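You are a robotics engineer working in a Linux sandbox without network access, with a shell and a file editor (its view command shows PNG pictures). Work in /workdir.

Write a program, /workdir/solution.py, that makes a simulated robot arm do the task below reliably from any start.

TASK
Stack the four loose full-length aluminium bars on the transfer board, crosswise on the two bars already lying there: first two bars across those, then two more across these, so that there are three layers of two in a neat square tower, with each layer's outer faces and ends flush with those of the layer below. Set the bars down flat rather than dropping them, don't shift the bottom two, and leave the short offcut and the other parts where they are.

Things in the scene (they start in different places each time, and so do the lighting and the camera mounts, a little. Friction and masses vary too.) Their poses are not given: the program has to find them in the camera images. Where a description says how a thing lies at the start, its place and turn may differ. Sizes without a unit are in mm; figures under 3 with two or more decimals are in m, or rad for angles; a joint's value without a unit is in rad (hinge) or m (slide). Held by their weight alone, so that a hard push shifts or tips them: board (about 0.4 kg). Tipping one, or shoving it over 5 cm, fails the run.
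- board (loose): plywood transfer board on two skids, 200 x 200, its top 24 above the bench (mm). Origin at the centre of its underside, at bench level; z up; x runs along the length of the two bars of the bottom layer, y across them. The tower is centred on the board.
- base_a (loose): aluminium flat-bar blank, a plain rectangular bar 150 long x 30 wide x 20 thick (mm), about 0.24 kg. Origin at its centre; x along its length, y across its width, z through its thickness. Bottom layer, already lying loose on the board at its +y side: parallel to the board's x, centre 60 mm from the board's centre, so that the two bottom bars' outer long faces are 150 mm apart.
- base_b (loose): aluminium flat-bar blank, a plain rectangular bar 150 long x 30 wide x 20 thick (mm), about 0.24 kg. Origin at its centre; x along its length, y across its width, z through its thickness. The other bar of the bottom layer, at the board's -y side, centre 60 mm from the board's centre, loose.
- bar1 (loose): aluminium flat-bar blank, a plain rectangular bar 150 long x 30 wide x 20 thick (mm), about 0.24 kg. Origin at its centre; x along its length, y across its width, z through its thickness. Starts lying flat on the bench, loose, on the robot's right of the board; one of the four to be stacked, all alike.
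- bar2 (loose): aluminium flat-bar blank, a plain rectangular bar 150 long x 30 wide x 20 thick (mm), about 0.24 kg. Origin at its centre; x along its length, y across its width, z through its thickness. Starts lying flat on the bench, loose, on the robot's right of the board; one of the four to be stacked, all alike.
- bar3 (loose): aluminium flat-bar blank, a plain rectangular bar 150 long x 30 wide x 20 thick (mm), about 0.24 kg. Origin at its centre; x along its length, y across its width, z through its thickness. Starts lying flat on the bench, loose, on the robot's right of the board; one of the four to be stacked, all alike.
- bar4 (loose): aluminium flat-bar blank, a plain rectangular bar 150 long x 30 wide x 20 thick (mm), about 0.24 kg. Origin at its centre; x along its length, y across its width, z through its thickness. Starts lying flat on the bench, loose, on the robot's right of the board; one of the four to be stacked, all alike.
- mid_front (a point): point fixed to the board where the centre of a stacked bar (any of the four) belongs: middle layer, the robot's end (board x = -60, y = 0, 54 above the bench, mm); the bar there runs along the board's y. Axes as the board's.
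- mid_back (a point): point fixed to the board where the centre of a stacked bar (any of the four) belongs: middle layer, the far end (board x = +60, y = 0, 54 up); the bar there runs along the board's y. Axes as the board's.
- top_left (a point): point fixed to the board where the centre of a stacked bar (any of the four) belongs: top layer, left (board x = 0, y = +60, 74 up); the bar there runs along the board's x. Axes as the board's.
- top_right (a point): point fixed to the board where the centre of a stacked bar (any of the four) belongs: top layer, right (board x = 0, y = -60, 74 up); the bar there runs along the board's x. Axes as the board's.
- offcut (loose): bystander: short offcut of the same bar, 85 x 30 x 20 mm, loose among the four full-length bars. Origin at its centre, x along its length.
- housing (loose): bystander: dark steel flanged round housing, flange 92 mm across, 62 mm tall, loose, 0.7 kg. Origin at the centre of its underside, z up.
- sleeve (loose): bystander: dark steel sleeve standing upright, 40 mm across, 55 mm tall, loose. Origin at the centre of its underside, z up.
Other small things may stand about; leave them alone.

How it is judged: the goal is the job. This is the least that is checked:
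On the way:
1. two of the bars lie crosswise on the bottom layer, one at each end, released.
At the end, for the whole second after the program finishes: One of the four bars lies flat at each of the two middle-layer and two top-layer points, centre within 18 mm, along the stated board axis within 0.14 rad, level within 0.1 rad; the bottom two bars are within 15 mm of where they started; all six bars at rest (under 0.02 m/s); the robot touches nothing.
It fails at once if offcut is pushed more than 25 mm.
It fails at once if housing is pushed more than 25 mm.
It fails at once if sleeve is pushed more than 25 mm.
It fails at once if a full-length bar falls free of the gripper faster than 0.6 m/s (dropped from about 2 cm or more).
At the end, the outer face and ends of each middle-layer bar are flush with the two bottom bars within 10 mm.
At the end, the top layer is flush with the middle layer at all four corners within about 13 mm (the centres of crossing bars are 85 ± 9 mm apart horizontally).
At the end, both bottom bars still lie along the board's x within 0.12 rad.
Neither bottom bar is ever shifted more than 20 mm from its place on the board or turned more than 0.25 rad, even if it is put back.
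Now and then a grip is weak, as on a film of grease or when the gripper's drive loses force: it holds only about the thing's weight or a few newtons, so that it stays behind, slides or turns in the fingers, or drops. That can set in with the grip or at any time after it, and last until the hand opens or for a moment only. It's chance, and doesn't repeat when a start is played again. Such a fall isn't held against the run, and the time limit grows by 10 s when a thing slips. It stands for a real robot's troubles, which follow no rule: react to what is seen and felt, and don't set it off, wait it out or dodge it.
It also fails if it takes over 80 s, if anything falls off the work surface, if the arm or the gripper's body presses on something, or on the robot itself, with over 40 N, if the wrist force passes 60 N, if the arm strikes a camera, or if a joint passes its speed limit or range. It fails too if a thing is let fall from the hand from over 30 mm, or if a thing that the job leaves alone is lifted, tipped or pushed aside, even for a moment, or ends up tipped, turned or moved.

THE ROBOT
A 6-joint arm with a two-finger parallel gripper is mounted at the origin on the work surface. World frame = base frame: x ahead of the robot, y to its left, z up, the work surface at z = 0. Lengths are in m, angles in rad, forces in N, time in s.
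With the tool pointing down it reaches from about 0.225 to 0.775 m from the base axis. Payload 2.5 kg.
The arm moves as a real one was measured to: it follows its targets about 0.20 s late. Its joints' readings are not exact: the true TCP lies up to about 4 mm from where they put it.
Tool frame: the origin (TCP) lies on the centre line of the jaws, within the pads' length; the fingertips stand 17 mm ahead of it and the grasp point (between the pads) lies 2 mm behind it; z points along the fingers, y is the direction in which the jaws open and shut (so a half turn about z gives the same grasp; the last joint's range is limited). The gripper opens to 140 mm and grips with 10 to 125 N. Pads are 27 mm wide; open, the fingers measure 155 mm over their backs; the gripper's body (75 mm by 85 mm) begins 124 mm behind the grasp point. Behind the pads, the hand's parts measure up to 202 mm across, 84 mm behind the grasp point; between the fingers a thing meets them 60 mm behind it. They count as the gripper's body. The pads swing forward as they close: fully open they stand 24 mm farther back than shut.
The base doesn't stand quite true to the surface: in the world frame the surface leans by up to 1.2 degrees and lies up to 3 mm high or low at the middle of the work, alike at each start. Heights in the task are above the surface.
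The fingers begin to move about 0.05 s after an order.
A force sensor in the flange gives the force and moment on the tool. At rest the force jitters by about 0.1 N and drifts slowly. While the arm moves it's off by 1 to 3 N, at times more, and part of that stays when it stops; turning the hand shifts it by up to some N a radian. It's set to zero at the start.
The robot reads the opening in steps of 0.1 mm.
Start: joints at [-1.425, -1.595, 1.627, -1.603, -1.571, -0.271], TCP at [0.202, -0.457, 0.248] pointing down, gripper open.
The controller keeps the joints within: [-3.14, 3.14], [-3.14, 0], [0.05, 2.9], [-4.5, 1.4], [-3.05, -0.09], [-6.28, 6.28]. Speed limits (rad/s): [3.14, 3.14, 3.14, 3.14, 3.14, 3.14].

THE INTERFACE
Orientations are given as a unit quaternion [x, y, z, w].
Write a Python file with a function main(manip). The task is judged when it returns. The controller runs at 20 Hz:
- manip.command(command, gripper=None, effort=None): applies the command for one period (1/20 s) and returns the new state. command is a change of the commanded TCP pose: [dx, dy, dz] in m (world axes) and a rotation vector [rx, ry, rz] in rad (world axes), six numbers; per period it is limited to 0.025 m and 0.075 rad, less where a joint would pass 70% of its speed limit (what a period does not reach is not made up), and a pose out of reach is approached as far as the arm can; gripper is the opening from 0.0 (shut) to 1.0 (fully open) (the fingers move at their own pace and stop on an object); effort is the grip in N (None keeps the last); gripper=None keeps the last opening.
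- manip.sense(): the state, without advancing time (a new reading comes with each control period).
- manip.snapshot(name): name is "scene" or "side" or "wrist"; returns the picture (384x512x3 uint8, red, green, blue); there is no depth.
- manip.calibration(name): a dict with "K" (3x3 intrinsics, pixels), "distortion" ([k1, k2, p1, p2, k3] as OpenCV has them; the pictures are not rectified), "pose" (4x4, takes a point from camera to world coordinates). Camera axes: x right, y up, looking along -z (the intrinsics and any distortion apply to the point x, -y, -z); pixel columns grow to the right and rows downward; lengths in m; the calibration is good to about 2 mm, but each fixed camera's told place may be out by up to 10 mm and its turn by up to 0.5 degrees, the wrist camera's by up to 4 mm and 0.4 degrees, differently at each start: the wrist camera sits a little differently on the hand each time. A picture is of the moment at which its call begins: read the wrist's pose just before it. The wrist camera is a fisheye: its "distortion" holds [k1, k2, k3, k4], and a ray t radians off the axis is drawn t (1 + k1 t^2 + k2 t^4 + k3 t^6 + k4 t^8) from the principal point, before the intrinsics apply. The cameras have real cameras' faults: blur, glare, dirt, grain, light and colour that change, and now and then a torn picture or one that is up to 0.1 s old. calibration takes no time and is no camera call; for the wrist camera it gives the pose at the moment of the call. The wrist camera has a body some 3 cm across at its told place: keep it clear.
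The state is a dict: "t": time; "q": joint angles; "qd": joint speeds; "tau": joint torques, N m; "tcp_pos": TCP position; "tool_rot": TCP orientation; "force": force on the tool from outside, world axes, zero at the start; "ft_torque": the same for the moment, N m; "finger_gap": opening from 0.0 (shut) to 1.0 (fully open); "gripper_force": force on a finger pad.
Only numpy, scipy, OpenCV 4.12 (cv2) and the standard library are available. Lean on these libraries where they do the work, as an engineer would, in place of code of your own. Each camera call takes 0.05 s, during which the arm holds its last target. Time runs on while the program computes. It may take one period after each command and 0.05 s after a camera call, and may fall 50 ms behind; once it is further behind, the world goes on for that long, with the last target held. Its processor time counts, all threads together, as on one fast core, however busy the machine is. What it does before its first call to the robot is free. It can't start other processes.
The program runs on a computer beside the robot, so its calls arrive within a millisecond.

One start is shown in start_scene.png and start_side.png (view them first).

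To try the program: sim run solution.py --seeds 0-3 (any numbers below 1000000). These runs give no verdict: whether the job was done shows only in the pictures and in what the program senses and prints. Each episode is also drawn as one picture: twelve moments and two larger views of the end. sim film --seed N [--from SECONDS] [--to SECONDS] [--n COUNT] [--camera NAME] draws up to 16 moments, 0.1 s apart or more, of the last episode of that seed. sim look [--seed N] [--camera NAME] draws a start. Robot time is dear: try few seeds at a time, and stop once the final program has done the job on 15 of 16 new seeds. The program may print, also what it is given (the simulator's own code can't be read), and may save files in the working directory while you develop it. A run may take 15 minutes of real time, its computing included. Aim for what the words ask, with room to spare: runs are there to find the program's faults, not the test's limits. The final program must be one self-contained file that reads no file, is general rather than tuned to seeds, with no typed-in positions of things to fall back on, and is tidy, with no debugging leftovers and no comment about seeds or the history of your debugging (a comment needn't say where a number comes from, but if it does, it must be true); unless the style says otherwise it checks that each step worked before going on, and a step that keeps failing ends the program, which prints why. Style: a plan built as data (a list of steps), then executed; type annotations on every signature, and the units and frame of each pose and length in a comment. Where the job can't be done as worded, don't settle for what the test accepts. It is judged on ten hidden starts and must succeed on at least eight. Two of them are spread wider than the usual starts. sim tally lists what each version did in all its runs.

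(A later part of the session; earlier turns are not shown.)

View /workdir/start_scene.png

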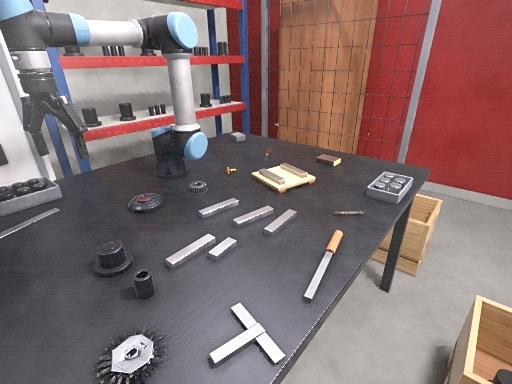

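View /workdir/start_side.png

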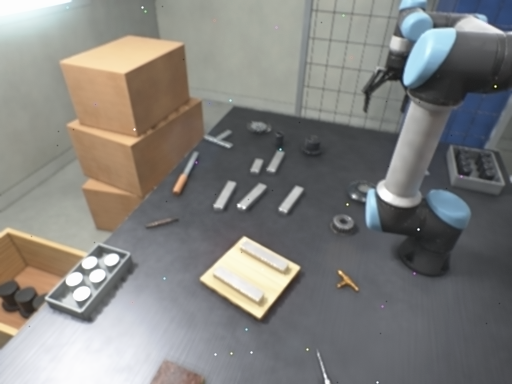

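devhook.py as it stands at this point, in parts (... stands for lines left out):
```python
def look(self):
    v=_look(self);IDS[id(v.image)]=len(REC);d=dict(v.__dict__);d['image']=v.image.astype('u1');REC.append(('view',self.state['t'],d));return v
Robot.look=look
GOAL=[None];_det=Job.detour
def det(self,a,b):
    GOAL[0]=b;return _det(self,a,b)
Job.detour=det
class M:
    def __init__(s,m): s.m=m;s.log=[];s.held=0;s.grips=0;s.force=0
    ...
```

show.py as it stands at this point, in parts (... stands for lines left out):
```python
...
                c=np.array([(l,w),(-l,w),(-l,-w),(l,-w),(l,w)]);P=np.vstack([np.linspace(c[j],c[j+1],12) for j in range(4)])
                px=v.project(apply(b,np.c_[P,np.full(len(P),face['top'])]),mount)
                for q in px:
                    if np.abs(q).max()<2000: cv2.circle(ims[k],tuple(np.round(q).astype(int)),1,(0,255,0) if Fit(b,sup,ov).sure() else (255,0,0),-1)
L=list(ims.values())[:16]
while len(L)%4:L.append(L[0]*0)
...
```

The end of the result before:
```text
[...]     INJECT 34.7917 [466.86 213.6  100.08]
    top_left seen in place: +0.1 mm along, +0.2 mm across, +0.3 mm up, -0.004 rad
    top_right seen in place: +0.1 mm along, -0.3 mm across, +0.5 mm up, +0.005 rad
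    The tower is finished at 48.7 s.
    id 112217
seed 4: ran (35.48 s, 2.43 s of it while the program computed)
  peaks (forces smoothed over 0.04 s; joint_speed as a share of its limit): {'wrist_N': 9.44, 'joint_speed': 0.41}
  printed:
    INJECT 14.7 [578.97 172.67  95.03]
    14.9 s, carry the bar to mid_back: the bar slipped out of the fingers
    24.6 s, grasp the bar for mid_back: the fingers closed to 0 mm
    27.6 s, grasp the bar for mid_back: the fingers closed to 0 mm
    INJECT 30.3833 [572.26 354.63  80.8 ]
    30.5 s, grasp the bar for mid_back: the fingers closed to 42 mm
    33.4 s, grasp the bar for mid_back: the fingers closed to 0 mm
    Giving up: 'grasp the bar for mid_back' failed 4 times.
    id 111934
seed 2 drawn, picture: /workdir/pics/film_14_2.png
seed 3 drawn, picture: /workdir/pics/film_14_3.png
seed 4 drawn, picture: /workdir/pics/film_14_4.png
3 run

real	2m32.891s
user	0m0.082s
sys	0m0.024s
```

```bash
cd /workdir; python3 show.py 111934 14 40; cp m.png m1.png; python3 show.py 112164 14 40
```

View /workdir/m.png

View /workdir/pics/film_14_4.png

```text
 16.4 close_look     b [-2.95 10.29 -0.27] [-0.   -0.01 -0.32] [1.   0.5  0.18 0.  ] 0.27 [594.29 253.83  10.6 ]
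 16.4 close_look     b [-3.38 10.1  -0.32] [-0.   -0.01 -0.24] [1.   0.5  0.18 0.  ] 0.27 [594.28 254.31  10.56]
 20.0 measure_board  B [-0.8   0.39 -1.96] [ 0.01 -0.02  0.07] [1. 1. 1. 1.] 1.0 [529.33 311.73   0.36]
 20.6 search         b [-0.94 -1.33 -7.98] [-0.82  6.29 -2.25] [1.   1.   0.   0.81] 0.88 [557.14 353.91  69.66]
 20.6 search         b [3.17 5.04 9.98] [-0.44  0.09 -1.7 ] [0.75 0.83 0.   1.  ] 0.75 [655.57 222.53  19.81]
 20.7 search         b [ 12.91   1.92 -17.9 ] [ 4.19 20.93  0.86] [1.   0.   1.   0.29] 0.66 [500.33 262.85  59.04]
 20.7 search         b [ -1.52  -3.76 -11.49] [-3.94  1.14  4.52] [0.   1.   0.95 0.85] 0.75 [548.01 293.76  15.4 ]
 20.7 search         b [ 0.88 -1.41  2.74] [-4.41  1.85  4.43] [0.   1.   0.95 0.89] 0.77 [548.16 293.85  14.62]
 20.7 search         b [ 0.68  2.7  -4.85] [ 0.52  0.06 -1.68] [0.75 0.83 0.   1.  ] 0.75 [655.44 222.6   19.98]
 20.8 search         b [-0.46 -0.1   3.8 ] [-0.56  0.61 -0.48] [0.33 0.5  0.77 0.48] 0.55 [529.82 296.61  80.91]
 20.8 search         b [ -3.98  -6.19 -26.26] [-3.32  1.15  4.44] [0.   1.   0.95 0.85] 0.75 [547.94 293.7   15.63]
 20.8 fit_bottom     b [0. 0. 0.] [ 0. -0. -0.] [0. 0. 0. 0.] 0.0 [554.78 365.41  36.48]
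 20.8 fit_bottom     b [-5.88 -0.26 -0.61] [ 0.   -0.01  2.14] [1. 1. 1. 1.] 1.0 [500.88 258.45  35.15]
 22.9 close_look     b [ 3.33  6.41 -1.17] [-0.01  0.01  0.74] [0.   1.   0.91 0.91] 0.8 [563.06 358.17  68.97]
 26.0 close_look     b [8.88 0.83 0.69] [-0.    0.04  0.07] [1.   0.   0.91 0.82] 0.77 [571.32 355.11  70.51]
 29.0 close_look     b [ 2.02  0.22 -1.15] [-0.    0.01  0.14] [1.   0.   0.91 0.82] 0.77 [573.35 354.42  69.56]
 31.8 close_look     b [ 0.25  0.1  -1.12] [-0.    0.01  0.  ] [1.   0.   0.82 0.82] 0.73 [573.72 354.38  68.47]
 16.5 close_look     b [ 1.38  3.9  -0.  ] [-0.    0.   -0.84] [1.   0.   0.   0.09] 0.17 [580.65 273.88  11.7 ]
 16.6 close_look     b [ 1.28 -0.02  0.  ] [ 0.    0.   -1.06] [1. 0. 0. 0.] 0.14 [577.08 275.49  11.74]
 20.2 measure_board  B [-0.26  1.84 -0.79] [ 0.01 -0.02  0.  ] [1.   1.   0.83 1.  ] 0.97 [522.27 327.05   1.77]
 20.4 search         b [-0.78  5.48  9.6 ] [-3.88 -0.64  0.17] [0.75 0.75 0.   1.  ] 0.73 [641.58 245.89  20.61]
 20.4 search         b [-1.01  0.6  -3.71] [-1.79  8.7  -2.24] [1.   1.   0.   0.68] 0.79 [549.24 371.84  73.98]
 20.5 search         b [  8.89   6.13 -44.06] [-1.05  1.67 -1.45] [0.75 0.75 1.   1.  ] 0.91 [492.23 275.84  33.35]
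 20.5 search         b [-0.78  3.04 -5.29] [-3.55 -0.68  0.18] [0.75 0.75 0.   1.  ] 0.73 [641.52 245.91  20.73]
 20.5 search         b [  1.71   0.66 -20.09] [-2.9  -0.73  0.19] [0.75 0.75 0.   1.  ] 0.73 [641.41 245.94  20.92]
 20.5 search         b [-1.   -0.57  1.32] [ 3.85  1.37 -5.49] [0.   1.   0.   0.92] 0.74 [552.58 332.92  13.68]
 20.6 search         b [  1.72  -4.51 -35.33] [-3.83 -0.97  0.25] [0.75 0.75 0.   1.  ] 0.73 [641.58 245.89  20.68]
 20.7 search         b [-12.22  -2.37 -18.93] [ -1.82 -27.77  -1.67] [0.   0.5  0.36 0.79] 0.55 [565.31 327.49  23.29]
 20.7 fit_bottom     b [-0.  0.  0.] [-0.  0. -0.] [0. 0. 0. 0.] 0.0 [547.92 382.91  36.81]
 20.7 fit_bottom     b [-6.26  0.02 -0.59] [ 0.   -0.01  2.92] [0.5  0.67 1.   0.95] 0.83 [492.78 275.34  35.77]
 22.8 close_look     b [9.58 5.15 0.31] [-0.01  0.03  1.44] [1.   0.   0.55 1.  ] 0.7 [559.95 372.25  75.82]
 26.0 close_look     b [2.   0.83 0.79] [-0.    0.04  0.21] [1.   0.   0.45 0.91] 0.63 [561.98 372.2   76.91]
 29.1 close_look     b [0.44 0.13 0.82] [-0.    0.04  0.07] [1.   0.   0.55 1.  ] 0.7 [562.32 372.16  77.79]
 31.9 close_look     b [0.16 0.1  0.83] [-0.    0.04  0.11] [1.   0.   0.36 1.  ] 0.63 [562.38 372.21  78.63]
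```

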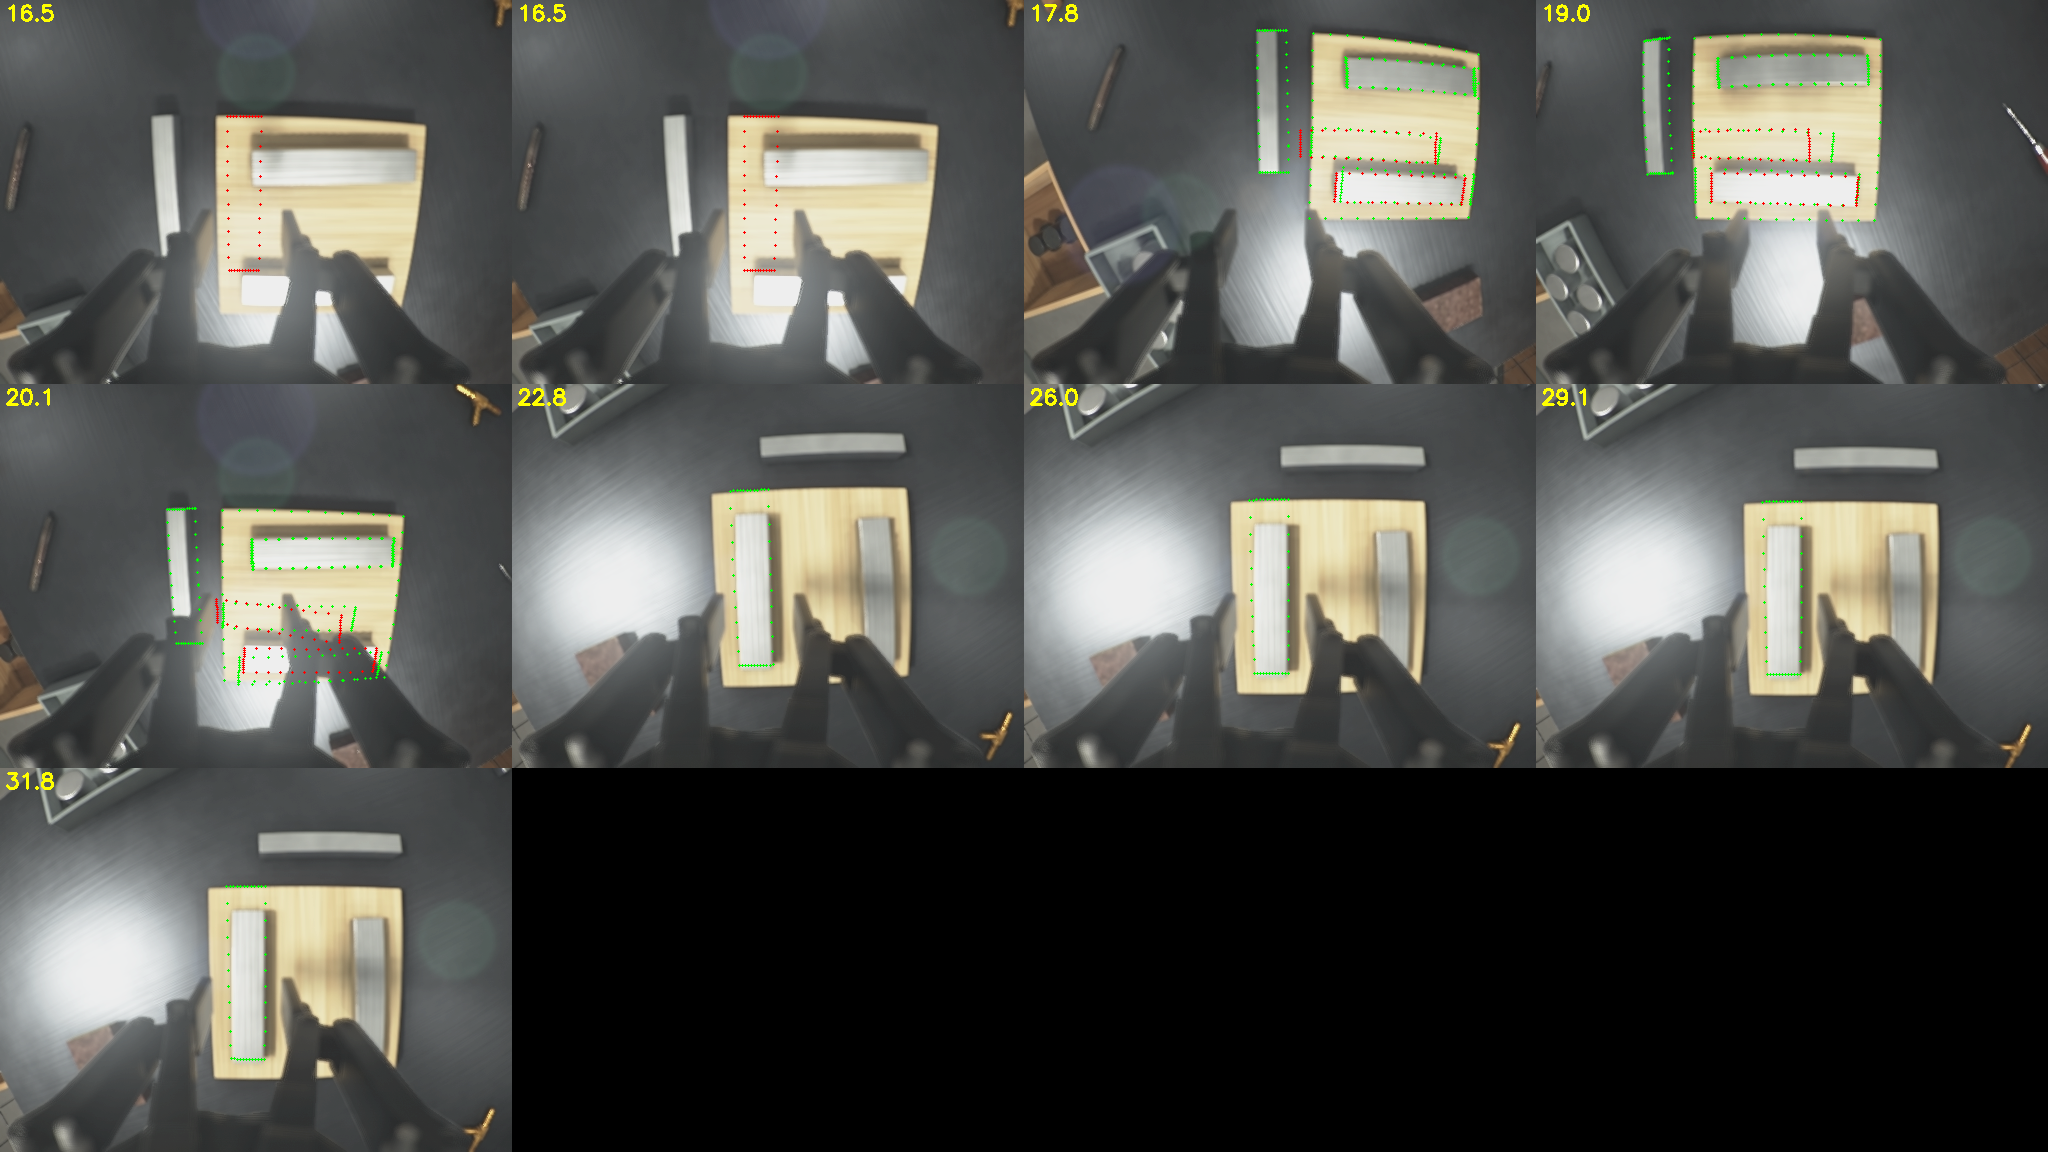

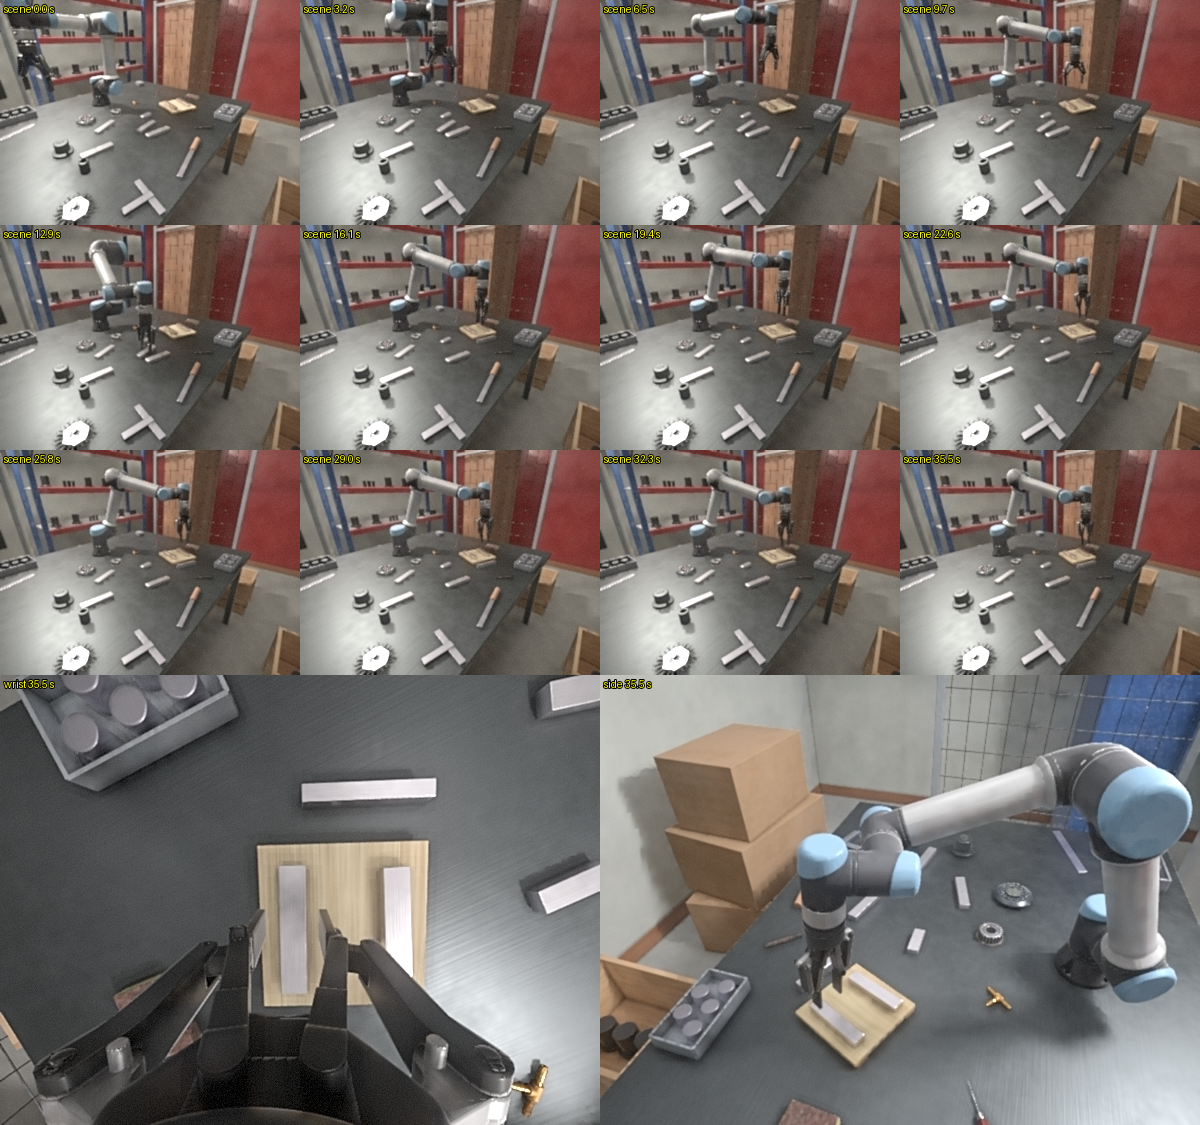

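```bash
cd /workdir; cp solution.py v1.py; python3 - <<'E'
from ed import edit
s=open('solution.py').read()
i=s.index('# --------------------------------------------------------------------- job')
open('solution.py','w').write(s[:i]+'''# --------------------------------------------------------------------- job

# Heights of the TCP above the bench, m.
SURVEY_HEIGHT, SEARCH_HEIGHT, TRAVEL_HEIGHT = 0.28, 0.19, 0.118
OVER_BYSTANDERS = 0.074      # m above the bench, for the underside of a lifted bar
CLEARANCE = 0.020            # m kept under a carried bar, more than it can slide in the fingers
OPENING = 0.048              # m, for going round a bar
BITE, SHALLOW_BITE = 0.016, 0.010    # m by which the fingertips reach below a bar's top
REACH = (0.30, 0.77)         # m from the base axis, for the TCP
WRIST_REACH = (0.33, 0.85)   # m from the base axis, for the wrist while the hand leans
WRIST = 0.33                 # m from the TCP back to the wrist
LEAN = 0.84                  # rad; a bar on edge topples once it leans by 0.59
FLUSH, SQUARE = 0.004, 0.04  # m and rad by which a stacked bar may miss its slot
TRIES = 4                    # failures of one step that end the program

# Where the survey's pictures are taken: x, y (m) and yaw (rad) of the tool, world.
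SURVEY = ((0.53, -0.30, -1.57), (0.53, -0.07, -1.57), (0.53, 0.16, -1.57), (0.50, 0.24, 0.0))
SECOND_SURVEY = ((0.40, 0.26, 0.0), (0.60, 0.00, 0.0), (0.40, -0.10, 0.0), (0.54, -0.33, -0.5))

# How far a guessed pose may be out: x, y, z (m), then turns about x, y, z (rad), body frame.
SETTLED = (0.002, 0.002, 0.0007, 0.001, 0.001, 0.02)
LYING = (0.01, 0.01, 0.0015, 0.003, 0.003, 0.1)
GRIPPED = (0.004, 0.003, 0.0005, 0.002, 0.003, 0.02)
SLIPPED = (0.015, 0.001, 0.006, 0.005, 0.15, 0.01)
FALLEN = (0.02, 0.02, 0.015, 0.08, 0.25, 0.2)

Box = tuple[Array, Array]    # pose of the centre (world) and size (m)


@dataclass(frozen=True)
class Slot:
    """A bar's place in the tower."""
    name: str
    place: Array             # pose of the bar, board frame


def layer_height(layer: int) -> float:
    """Height (m) of the bars' centres in a layer, counted from 0, above the bench."""
    return BOARD_TOP + (layer + 0.5) * BAR[2]


BOTTOM = tuple(flat(0, side * ROW, layer_height(0)) for side in (1, -1))     # board frame
SLOTS = (Slot("mid_back", flat(ROW, 0, layer_height(1), np.pi / 2)),
         Slot("mid_front", flat(-ROW, 0, layer_height(1), np.pi / 2)),
         Slot("top_left", flat(0, ROW, layer_height(2))),
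         Slot("top_right", flat(0, -ROW, layer_height(2))))


def facing(bar: Array, yaw: float) -> Array:
    """Of a bar's two like poses, end for end, the one that points nearer to yaw (rad)."""
    return bar if np.cos(yaw_of(bar) - yaw) >= 0 else bar @ flat(0, 0, 0, np.pi)


def apart(first: Array, second: Array) -> float:
    """Horizontal distance (m) between two poses in one frame."""
    return float(np.linalg.norm(first[:2, 3] - second[:2, 3]))


def skin(box: Array, size: Array) -> Array:
    """Points (m) spread over a box of a size (m), in the frame of its pose."""
    shares = product(np.linspace(-0.5, 0.5, 13), (-0.5, 0, 0.5), (-0.5, 0, 0.5))
    return apply(box, np.array(list(shares)) * size)


def distances(points: Array, boxes: Sequence[Box]) -> Array:
    """Distance (m) of each point (world) from the nearest of the boxes; negative inside."""
    nearest = np.full(len(points), np.inf)
    for box, size in boxes:
        beyond = np.abs(apply(inv(box), points)) - size / 2
        nearest = np.minimum(nearest, np.linalg.norm(np.maximum(beyond, 0), axis=1)
                             + np.minimum(beyond.max(axis=1), 0))
    return nearest


@dataclass
class Job:
    """What is known of the scene, and the steps that change it. Poses are in the world."""
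    robot: Robot
    views: list[View] = field(default_factory=list)          # of the survey
    mount: Array = field(default_factory=pose)               # camera frame
    bench: Array = field(default_factory=pose)
    board: Array = field(default_factory=pose)
    bottom: list[Array] = field(default_factory=list)        # bottom bars, board frame
    stacked: list[Array] = field(default_factory=list)       # finished bars, board frame
    loose: list[Array] = field(default_factory=list)         # bars waiting on the bench
    vacant: list[Array] = field(default_factory=list)        # where the bars taken so far lay
    offcut: list[Array] = field(default_factory=list)        # empty if it was not seen
    bar: Array | None = None                                 # the bar in work
    size: Array = field(default_factory=lambda: BAR)         # that bar as it lies: BAR or ON_EDGE
    held: Array | None = None                                # that bar, tool frame, if gripped
    play: float = 0.0                                        # m; doubt about its height there
    lost: int = 0                                            # times in a row that it was missed

    # ---- geometry of the scene

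    def over(self, x: float, y: float, height: float, yaw: float) -> Array:
        """Tool pose pointing down at x, y, height (bench frame, m), drawn within reach."""
        radius = np.hypot(x, y)
        scale = np.clip(radius, *REACH) / radius
        return self.bench @ flat(x * scale, y * scale, height, yaw) @ DOWN

    def height(self, body: Array) -> float:
        """Height (m) of a pose above the bench."""
        return float((inv(self.bench) @ body)[2, 3])

    def on_board(self, bars: Sequence[Array]) -> list[Array]:
        """World poses of bars given in the board frame."""
        return [self.board @ bar for bar in bars]

    def things(self) -> list[Box]:
        """All that is known to lie on the bench, but for the bar in work."""
        bars = self.loose + self.on_board(self.bottom + self.stacked)
        board = self.board @ flat(0, 0, BOARD_TOP / 2), np.array([BOARD_SIDE, BOARD_SIDE, BOARD_TOP])
        return [(bar, BAR) for bar in bars] + [(box, OFFCUT) for box in self.offcut] + [board]

    def solids(self) -> list[Box]:
        """The things and the bench itself."""
        return self.things() + [(self.bench @ flat(0, 0, -2), np.full(3, 4.0))]

    def slot_pose(self, slot: Slot) -> Array:
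        """Where a slot's bar belongs, given how the two bottom bars lie."""
        shift = np.mean([bar[:2, 3] for bar in self.bottom], axis=0)
        turn = np.mean([yaw_of(bar) for bar in self.bottom])
        return self.board @ flat(*shift, 0, turn) @ slot.place

    def grip_on_bar(self) -> tuple[Array, float]:
        """A tool pose (bar frame) and opening (m) at which the fingers clear all else."""
        options = []
        for along, bite, slack in product((0, 0.012, -0.012, 0.024, -0.024, 0.036, -0.036),
                                          (BITE, SHALLOW_BITE) if self.size is BAR else (SHALLOW_BITE,),
                                          (OPENING - BAR[1], 0.006)):
            grip = flat(along, 0, self.size[2] / 2 - bite + FINGERTIP) @ DOWN
            opening = self.size[1] + slack
            tips = np.array([(x, side * (opening / 2 + y), FINGERTIP - z) for x, side, y, z
                             in product((-0.014, 0, 0.014), (-1, 1), (0, 0.01), (0, 0.015, 0.03))])
            room = distances(apply(self.bar @ grip, tips), self.solids()).min()
            if room > 0.003:
                return grip, opening
            options.append((room, grip, opening))
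        room, grip, opening = max(options, key=lambda option: option[0])
        if room < -0.003:
            raise StepFailed("there is no room for the fingers beside the bar")
        return grip, opening

    def route(self, place: Array) -> tuple[Array, Array, Array]:
        """How to carry the held bar to just above place: tool poses after the lift and at
        the end, and the bow (m) of the path between them.

        The route stays low and, where it can, off things that the bar could fall on.
        """
        here = self.robot.target
        underside = apply(inv(self.bench), skin(here @ self.held, self.size))[:, 2].min()
        tower = [(bar, BAR) for bar in self.on_board(self.bottom + self.stacked)]
        tall = (0, 0, 1)
        shunned = (([(box, OFFCUT + tall) for box in self.offcut], 3.0),
                   ([(box, BAR + tall) for box in self.loose], 1.0))
        outline = skin(self.held, self.size)[::2]
        routes = []
        for rise in CLEARANCE + np.arange(4) * BAR[2]:
            goal = flat(0, 0, rise) @ place @ inv(self.held)
            level = max(OVER_BYSTANDERS, self.height(place) + rise - BAR[2] / 2)
            start = flat(0, 0, max(level - underside, CLEARANCE)) @ here
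            line = goal[:3, 3] - start[:3, 3]
            straight = [between(start, goal, u, np.zeros(3)) for u in np.linspace(0, 1, 15)]
            for width in np.linspace(-0.4, 0.4, 9):
                bow = np.cross(line, (0, 0, 1)) * width * min(1.0, 0.3 / np.linalg.norm(line))
                path = [pose(4 * u * (1 - u) * bow) @ tool
                        for u, tool in zip(np.linspace(0, 1, 15), straight)]
                points = np.vstack([apply(tool, outline) for tool in path])
                strays = any(not REACH[0] < np.hypot(*tool[:2, 3]) < REACH[1] for tool in path[2:-2])
                grazes = distances(points, tower).min() < 0.75 * CLEARANCE
                risk = sum(weight * np.maximum(0.025 - distances(points, boxes), 0).mean()
                           for boxes, weight in shunned)
                routes.append((100 * grazes + 10 * strays + 100 * risk + 3 * rise
                               + np.linalg.norm(bow), start, goal, bow))
            if min(route[0] for route in routes) < 10:
                break
        return min(routes, key=lambda route: route[0])[1:]

    def leaning_place(self) -> Array:
        """A pose in which the held bar, on edge, stands tipped over towards a vacant place."""
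        hand = np.array(list(product((-0.04, 0.04), (-0.07, 0.07), (-0.06, -0.09, -0.13))))
        options = []
        for spot, side in product(self.vacant, (-1, 1)):
            spot = facing(spot, yaw_of(self.robot.target))
            hinge = spot @ flat(0, -side * BAR[1] / 2, -BAR[2] / 2)
            place = (hinge @ pose(rotvec=(-side * LEAN, 0, 0))
                     @ flat(0, -side * ON_EDGE[1] / 2, ON_EDGE[2] / 2))
            tool = place @ inv(self.held)
            wrist = np.hypot(*apply(tool, np.array([0, 0, -WRIST]))[:2])
            room = distances(apply(tool, hand), self.things()).min()
            if WRIST_REACH[0] < wrist < WRIST_REACH[1] and room > 0.008:
                options.append(place)
        if not options:
            raise StepFailed("there is no room to lay the bar flat")
        return options[0]

    # ---- measuring

    def fit_bar(self, views: Sequence[View], guess: Array, size: Array, sigmas: Sequence[float],
                reaches: Sequence[float] = (0.008, 0.003)) -> Fit:
        """fit_body for a bar of a size (m), in the colours that suit where it is."""
        colour = METAL_ON_WOOD if apart(guess, self.board) < 0.14 else METAL_ON_BENCH
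        return fit_body(views, bar_face(size, colour), guess, self.mount, sigmas, reaches)

    def measure_board(self, views: Sequence[View], cover: Sequence[Array]) -> None:
        """Update the board's place on the bench, if enough of its rim shows past the bars."""
        cover = [*cover, *self.on_board(self.stacked)]
        fit = fit_body([view.without(cover, self.mount) for view in views], BOARD, self.board,
                       self.mount, SETTLED, (0.006, 0.003))
        if fit.sure(0.45):
            moved = inv(self.board) @ fit.body
            self.board = self.board @ flat(*moved[:2, 3], 0, yaw_of(moved))

    def measure_tower(self, views: Sequence[View]) -> None:
        """Update the places of the bars on the board, where they show, from the top down."""
        bars = self.on_board(self.bottom + self.stacked)
        for index in reversed(range(len(bars))):
            higher = bars[index // 2 * 2 + 2:]
            fit = self.fit_bar([view.without(higher, self.mount) for view in views], bars[index],
                               BAR, LYING, (0.010, 0.004))
            if fit.sure():
                moved = inv(bars[index]) @ fit.body
                bars[index] = bars[index] @ flat(*moved[:2, 3], 0, yaw_of(moved))
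        bars = [inv(self.board) @ bar for bar in bars]
        self.bottom, self.stacked = bars[:2], bars[2:]

    def measure_held(self, view: View) -> None:
        """Update the bar's pose in the hand, allowing for its having slid or turned."""
        guess = view.tool @ self.held
        fit = self.fit_bar([view], guess, self.size, GRIPPED, (0.005, 0.003))
        if not fit.sure() or fit.support[:2].min() < 0.5:
            slipped = self.fit_bar([view], guess, self.size, SLIPPED, (0.014, 0.007, 0.003))
            if slipped.sure() and slipped.support.sum() > fit.support.sum() + 0.4:
                fit, self.play = slipped, 0.005
        if fit.sure(0.4):
            self.held = inv(view.tool) @ fit.body
        else:
            self.play = 0.010

    def find_fallen(self, views: Sequence[View]) -> Box | None:
        """The best-seen bar near self.bar that rests on something and is not one already known."""
        tops = [BAR[2] + 0.004]
        colours = [METAL_ON_BENCH]
        if apart(self.bar, self.board) < 0.28:
            self.measure_board(views, ())
            self.measure_tower(views)
            tops += [0.04, 0.056, 0.07, 0.084][:2 + (len(self.stacked) + 1) // 2 + 1]
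            colours += [METAL_ON_WOOD]
        known = self.loose + self.on_board(self.bottom + self.stacked)
        span = 0.20 + 0.04 * self.lost
        xs, ys = (np.arange(centre - span, centre + span, CELL) for centre in self.bar[:2, 3])

        hits = []
        for top, colour in product(tops, colours):
            if colour is METAL_ON_BENCH and top > 0.05:
                continue
            slope = outline_map(views, self.mount, self.bench @ flat(0, 0, top), colour, xs, ys)
            for score, x, y, yaw in find_rectangles(slope, xs, ys, BAR[0], 0.026):
                face = self.bench @ flat(x, y, top, yaw)
                gaps = [facing(inv(bar) @ face, 0.0) for bar in known]
                if all(abs(gap[1, 3]) > 0.015 or abs(gap[0, 3]) > 0.07 or abs(yaw_of(gap)) > 0.2
                       or gap[2, 3] > 0.045 for gap in gaps):
                    hits.append((score, face))
        hits.sort(key=lambda hit: -hit[0])

        best, found = 0.0, None
        for (_, face), size in product(hits[:8], (BAR, ON_EDGE)):
            fit = self.fit_bar(views, face @ flat(0, 0, -size[2] / 2), size, FALLEN,
                               (0.014, 0.007, 0.003))
            rests = -0.006 < distances(skin(fit.body, size), self.solids()).min() < 0.005
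            quality = fit.overall + fit.support.mean() + fit.weakest
            if fit.sure(0.5) and rests and quality > best:
                best, found = quality, (fit.body, size)
        return found

    # ---- moving

    def rise(self) -> None:
        """Bring the tool straight up to travelling height, if it is below that."""
        lack = TRAVEL_HEIGHT - self.height(self.robot.target)
        if lack > 0.001:
            self.robot.glide(flat(0, 0, lack) @ self.robot.target)

    def search(self) -> None:
        """Find the bar, which is no longer where it was thought to be, and how it lies."""
        yaw = yaw_of(self.robot.target)
        around = flat(*self.bar[:2, 3], 0, yaw)
        views = []
        for ahead, aside in ((-0.03, 0.0), (-0.11, 0.08), (-0.11, -0.08)):
            x, y, _ = apply(around, np.array([ahead, aside, 0]) * (1 + 0.3 * self.lost))
            self.robot.move(self.over(x, y, min(SEARCH_HEIGHT + 0.04 * self.lost, SURVEY_HEIGHT), yaw))
            views.append(self.robot.look())
        found = self.find_fallen(views)
        if found is None:
            self.lost += 1
            raise StepFailed("the bar is not to be seen")
        self.bar, self.size = found

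    def close_look(self) -> bool:
        """Hover over the bar and measure it; tell whether it was there."""
        self.bar = facing(self.bar, yaw_of(self.robot.target) / 2 - np.pi / 4)
        standoff = max(0.07, TRAVEL_HEIGHT - self.height(self.bar)) / self.bar[2, 2]
        self.robot.move(self.bar @ flat(0, 0, standoff) @ DOWN)
        for _ in range(2):
            fit = self.fit_bar([self.robot.look()], self.bar, self.size, LYING, (0.010, 0.003))
            if fit.sure():
                self.bar = fit.body
                return True
        return False

    def bring_over(self, place: Array) -> None:
        """Lift the held bar and carry it to just above place."""
        start, goal, bow = self.route(place)
        self.robot.glide(start)
        self.robot.move(goal, bow)

    def put_down(self, place: Array, opening: float) -> None:
        """Lower the held bar until it rests at place, and open the fingers (m)."""
        self.bar = place
        self.robot.step(self.robot.target, effort=SEAT_EFFORT)
        self.robot.descend(flat(0, 0, 0.0025 + self.play) @ place @ inv(self.held), 0.06)
        if not self.robot.touch_down(0.007 + 2 * self.play):
            raise StepFailed("the bar found no support")
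        self.bar, self.held = flat(0, 0, self.robot.tool()[2, 3]
                                   - (place @ inv(self.held))[2, 3]) @ place, None
        self.robot.fingers(opening)

    # ---- steps

    def survey(self) -> None:
        """Find the board and the loose bars; calibrate the camera and the bench."""
        for x, y, yaw in SECOND_SURVEY if self.views else SURVEY:
            self.robot.move(self.over(x, y, SURVEY_HEIGHT, yaw))
            self.views.append(self.robot.look())
        xs, ys = np.arange(*SEARCH_X, CELL), np.arange(*SEARCH_Y, CELL)
        slope = outline_map(self.views, self.mount, flat(0, 0, BOARD_TOP), BOARD.colour, xs, ys)
        boards = find_rectangles(slope, xs, ys, BOARD_SIDE, BOARD_SIDE)
        if not boards:
            raise StepFailed("the board is not to be seen")
        _, x, y, yaw = boards[0]
        board = flat(x, y, 0, (yaw + np.pi / 4) % (np.pi / 2) - np.pi / 4)
        x, y, _ = apply(board, np.array([-0.05, 0, 0]))
        self.robot.move(self.over(x, y, SEARCH_HEIGHT, yaw_of(board)))
        self.views.append(self.robot.look())

        slope = outline_map(self.views, self.mount, flat(0, 0, BAR[2]), METAL_ON_BENCH, xs, ys)

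        def lying(size: Array) -> list[Array]:
            return [flat(x, y, size[2] / 2, yaw)
                    for score, x, y, yaw in find_rectangles(slope, xs, ys, *size[:2])
                    if score > 0.45 and np.hypot(x, y) < REACH[1] + 0.05
                    and np.abs(apply(inv(board), np.array([x, y, 0]))).max() > BOARD_SIDE / 2]
        bars, offcut = lying(BAR)[:len(SLOTS)], lying(OFFCUT)[:1]
        if len(bars) < len(SLOTS):
            raise StepFailed(f"only {len(bars)} loose bars are to be seen")
        faces = [BOARD] + [bar_face(BAR, METAL_ON_BENCH)] * len(bars)
        mount, bench, bodies = calibrate(self.views, list(zip(faces, [board, *bars])))
        if not all(fit_body(self.views, face, body, mount, SETTLED, (0.003,)).sure(0.4)
                   for face, body in zip(faces, bodies)):
            raise StepFailed("what was found does not fit the pictures")
        self.mount, self.bench, self.board, self.loose = mount, bench, bodies[0], bodies[1:]
        self.offcut = [bench @ body for body in offcut]

        # The board is square: only the bottom bars show which way its x runs.
        def evidence(turned: Array) -> float:
            return sum(self.fit_bar(self.views[-3:], turned @ bar, BAR, SETTLED).overall
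                       for bar in BOTTOM)
        self.board = max((self.board, facing(self.board @ flat(0, 0, 0, np.pi / 2), 0.0)),
                         key=evidence)
        self.bottom = list(BOTTOM)
        self.measure_tower(self.views[-3:])

    def locate(self) -> None:
        """Take the waiting bar nearest the board, unless one is in work, and measure it."""
        if self.bar is None:
            self.loose.sort(key=lambda bar: apart(bar, self.board))
            self.bar = self.loose.pop(0)
            self.vacant.append(self.bar)
        if self.lost or not self.close_look():
            self.search()
            if not self.close_look():
                self.lost += 1
                raise StepFailed("the bar does not look as it should from close up")
        self.lost = 0

    def lay_flat(self) -> None:
        """If the bar has fallen on to its edge, tip it back on to its face."""
        if self.size is BAR:
            return
        self.grasp()
        place = self.leaning_place()
        upright = self.bench @ flat(*(inv(self.bench) @ place)[:3, 3], yaw_of(place))
        self.bring_over(upright @ flat(0, 0, 2 * CLEARANCE))
        self.robot.move(flat(0, 0, CLEARANCE) @ place @ inv(self.held))
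        self.play = 0.002
        self.put_down(place, ON_EDGE[1] + 0.008)
        self.robot.glide(self.robot.target @ flat(0, 0, -0.03), 0.08)
        self.rise()
        self.bar, self.size = min(self.vacant, key=lambda spot: apart(spot, place)), BAR
        self.robot.step(self.robot.target, OPENING)
        self.locate()
        if self.size is not BAR:
            raise StepFailed("the bar is still on its edge")

    def grasp(self) -> None:
        """Grip the bar, and make sure of it by the opening and by sight."""
        grip, opening = self.grip_on_bar()
        self.robot.step(self.robot.target, opening)
        self.robot.glide(self.bar @ flat(0, 0, 0.03) @ grip)
        self.robot.descend(self.bar @ grip, 0.08)
        self.robot.fingers(0.0, CARRY_EFFORT)
        if abs(self.robot.gap() - self.size[1]) > 0.006:
            self.lost += 1
            raise StepFailed(f"the fingers closed to {self.robot.gap() * 1000:.0f} mm")
        self.robot.least_gap = self.robot.gap() - 0.007
        self.held, self.play = inv(grip), 0.0
        self.measure_held(self.robot.look())

    def carry(self, slot: Slot) -> None:
        """Bring the bar over its slot, turning it the way that keeps the wrist from winding up."""
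        self.bring_over(facing(self.slot_pose(slot), yaw_of(self.robot.target) / 2 - np.pi / 8))

    def set_down(self, slot: Slot) -> None:
        """Line the bar up with the tower, both seen in one picture, and put it there."""
        view = self.robot.look()
        self.measure_held(view)
        bar = view.tool @ self.held
        self.measure_board([view], [bar])
        self.bar = place = facing(self.slot_pose(slot), yaw_of(bar))
        above = max(self.height(bar) - self.height(place), 0.5 * CLEARANCE + self.play)
        self.robot.glide(flat(0, 0, above) @ place @ inv(self.held))
        self.put_down(place, OPENING)

    def inspect(self, slot: Slot) -> None:
        """Withdraw the hand and make sure that the bar lies in its slot."""
        self.robot.move(self.bar @ flat(0, 0, 0.08) @ DOWN)
        view = self.robot.look()
        self.measure_board([view], [self.bar])
        fit = self.fit_bar([view], self.bar, BAR, LYING)
        # Glare can hide one bar against another; then the place where it was felt to rest counts.
        if fit.sure():
            self.bar = fit.body
        miss = facing(inv(self.slot_pose(slot)) @ self.bar, 0.0)
        report = (f"{miss[0, 3] * 1000:+.1f} mm along, {miss[1, 3] * 1000:+.1f} mm across, "
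                  f"{miss[2, 3] * 1000:+.1f} mm up, {yaw_of(miss):+.3f} rad")
        if np.abs(miss[:3, 3]).max() > FLUSH or np.linalg.norm(rotvec_of(miss)) > SQUARE:
            raise StepFailed(f"the bar is out of place: {report}")
        print(f"{slot.name} {'seen' if fit.sure() else 'felt'} in place: {report}")
        self.stacked.append(inv(self.board) @ self.bar)
        self.bar = None

    def recover(self) -> None:
        """After a failure, end with the hand empty, open and at travelling height."""
        if self.held is not None and self.robot.least_gap > 0:
            try:
                self.robot.step(self.robot.target, effort=CARRY_EFFORT)
                place = facing(self.vacant[-1], yaw_of(self.robot.target))
                place = place @ flat(0, 0, (self.size[2] - BAR[2]) / 2)
                self.bring_over(place @ flat(0, 0, CLEARANCE))
                self.play = 0.015
                self.put_down(place, OPENING)
            except StepFailed as failure:
                print(f"laying the bar aside: {failure}")
        if self.held is not None:
            fallen, self.held = self.robot.tool() @ self.held, None
            if apart(fallen, self.bar) > 0.015:
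                self.bar, self.lost = fallen, 1
        self.robot.fingers(OPENING)
        self.rise()


'''+s[s.index('# -------------------------------------------------------------------- plan'):])
edit([
('''LOOSE_BAR = Face(BAR[0], BAR[1], BAR[2] / 2, BAR[2], METAL_ON_BENCH)
STACKED_BAR = Face(BAR[0], BAR[1], BAR[2] / 2, BAR[2], METAL_ON_WOOD)
BOARD = Face(BOARD_SIDE, BOARD_SIDE, BOARD_TOP, 0.012, WOOD_ON_BENCH)
''','''BOARD = Face(BOARD_SIDE, BOARD_SIDE, BOARD_TOP, 0.012, WOOD_ON_BENCH)


def bar_face(size: Array, colour: Array) -> Face:
    """The top of a bar that lies with this size (m) along x, y and z."""
    return Face(size[0], size[1], size[2] / 2, size[2], colour)
'''),
("BOARD_SIDE = 0.200","ON_EDGE = BAR[[0, 2, 1]]     # a bar that stands on a narrow face\nBOARD_SIDE = 0.200"),
("    overall: float           # the same for the whole outline\n","    overall: float           # the same for the whole outline\n    weakest: float           # the least support of a side that was in view\n"),
('''    return Fit(placed(params), agreed / np.maximum(sought, 3), agreed.sum() / max(sought.sum(), 10))
''','''    support = agreed / np.maximum(sought, 3)
    return Fit(placed(params), support, agreed.sum() / max(sought.sum(), 10),
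               support[sought >= 3].min(initial=1.0))
'''),
('''                 Step(f"grasp the bar''','''                 Step(f"lay the bar for {slot.name} flat", Job.lay_flat, (), first),
                 Step(f"grasp the bar'''),
])
edit([("_det=Job.detour\ndef det(self,a,b):\n    GOAL[0]=b;return _det(self,a,b)\nJob.detour=det","""_det=Job.carry
def det(self,slot):
    GOAL[0]=self.slot_pose(slot)
    try: return _det(self,slot)
    finally: GOAL[0]=None
Job.carry=det
_ff=Job.find_fallen
def ff(self,views):
    st={k:v for k,v in self.__dict__.items() if k not in('robot','views')}
    REC.append(('search',NOW[0].sense()['t'],[IDS[id(v.image)] for v in views],pickle.loads(pickle.dumps(st))))
    r=_ff(self,views)
    if r: print('FOUND',(inv(self.board)@r[0])[:3,3]*1e3,np.degrees(Rotation.from_matrix((inv(self.board)@r[0])[:3,:3]).as_euler('xyz')),r[1]*1e3,'tower',[np.r_[b[:2,3]*1e3,np.degrees(yaw_of(b))].round(1) for b in self.bottom+self.stacked])
    return r
Job.find_fallen=ff""")],'devhook.py')
edit([("Fit(b,sup,ov)","Fit(b,sup,ov,1)")],'show.py')
E
(cat solution.py devhook.py; echo "DROPS.update({1:0.12,5:0.16})") > dev.py; time sim run dev.py --seeds 2 | cut -c1-250
```

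```text
seed 2: ran (73.42 s, 3.67 s of it while the program computed)
  peaks (forces smoothed over 0.04 s; joint_speed as a share of its limit): {'wrist_N': 11.57, 'joint_speed': 0.63}
  printed:
    INJECT 14.0833 [578.94 193.86  89.74]
    14.3 s, carry the bar to mid_back: the bar slipped out of the fingers
    FOUND [ 94.63 -29.68  39.7 ] [ 1.38  1.17 86.86] [150.  20.  30.] tower [array([ 0.6, 61.3, -1. ]), array([ -4.2, -59.4,   1.1])]
    mid_back seen in place: +0.5 mm along, -0.1 mm across, +1.7 mm up, -0.001 rad
    mid_front seen in place: +1.1 mm along, +0.2 mm across, +1.9 mm up, +0.002 rad
    INJECT 50.55 [590.92 235.92 105.99]
    50.8 s, carry the bar to top_left: the bar slipped out of the fingers
    FOUND [55.34 -1.9  72.64] [  2.45  -0.77 174.24] [150.  30.  20.] tower [array([ 0.6, 61.3, -1. ]), array([ -4.2, -59.4,   1.1]), array([ 58.2,   1.5, -90. ]), array([-60.5,   2.2, -90.5])]
    top_left seen in place: +0.3 mm along, +0.4 mm across, -0.4 mm up, -0.004 rad
    top_right seen in place: -0.0 mm along, +0.0 mm across, +0.7 mm up, +0.005 rad
    The tower is finished at 72.1 s.
    id 112164
seed 2 drawn, picture: /workdir/pics/film_15_2.png
1 run

real	3m10.683s
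user	0m0.044s
sys	0m0.017s
```

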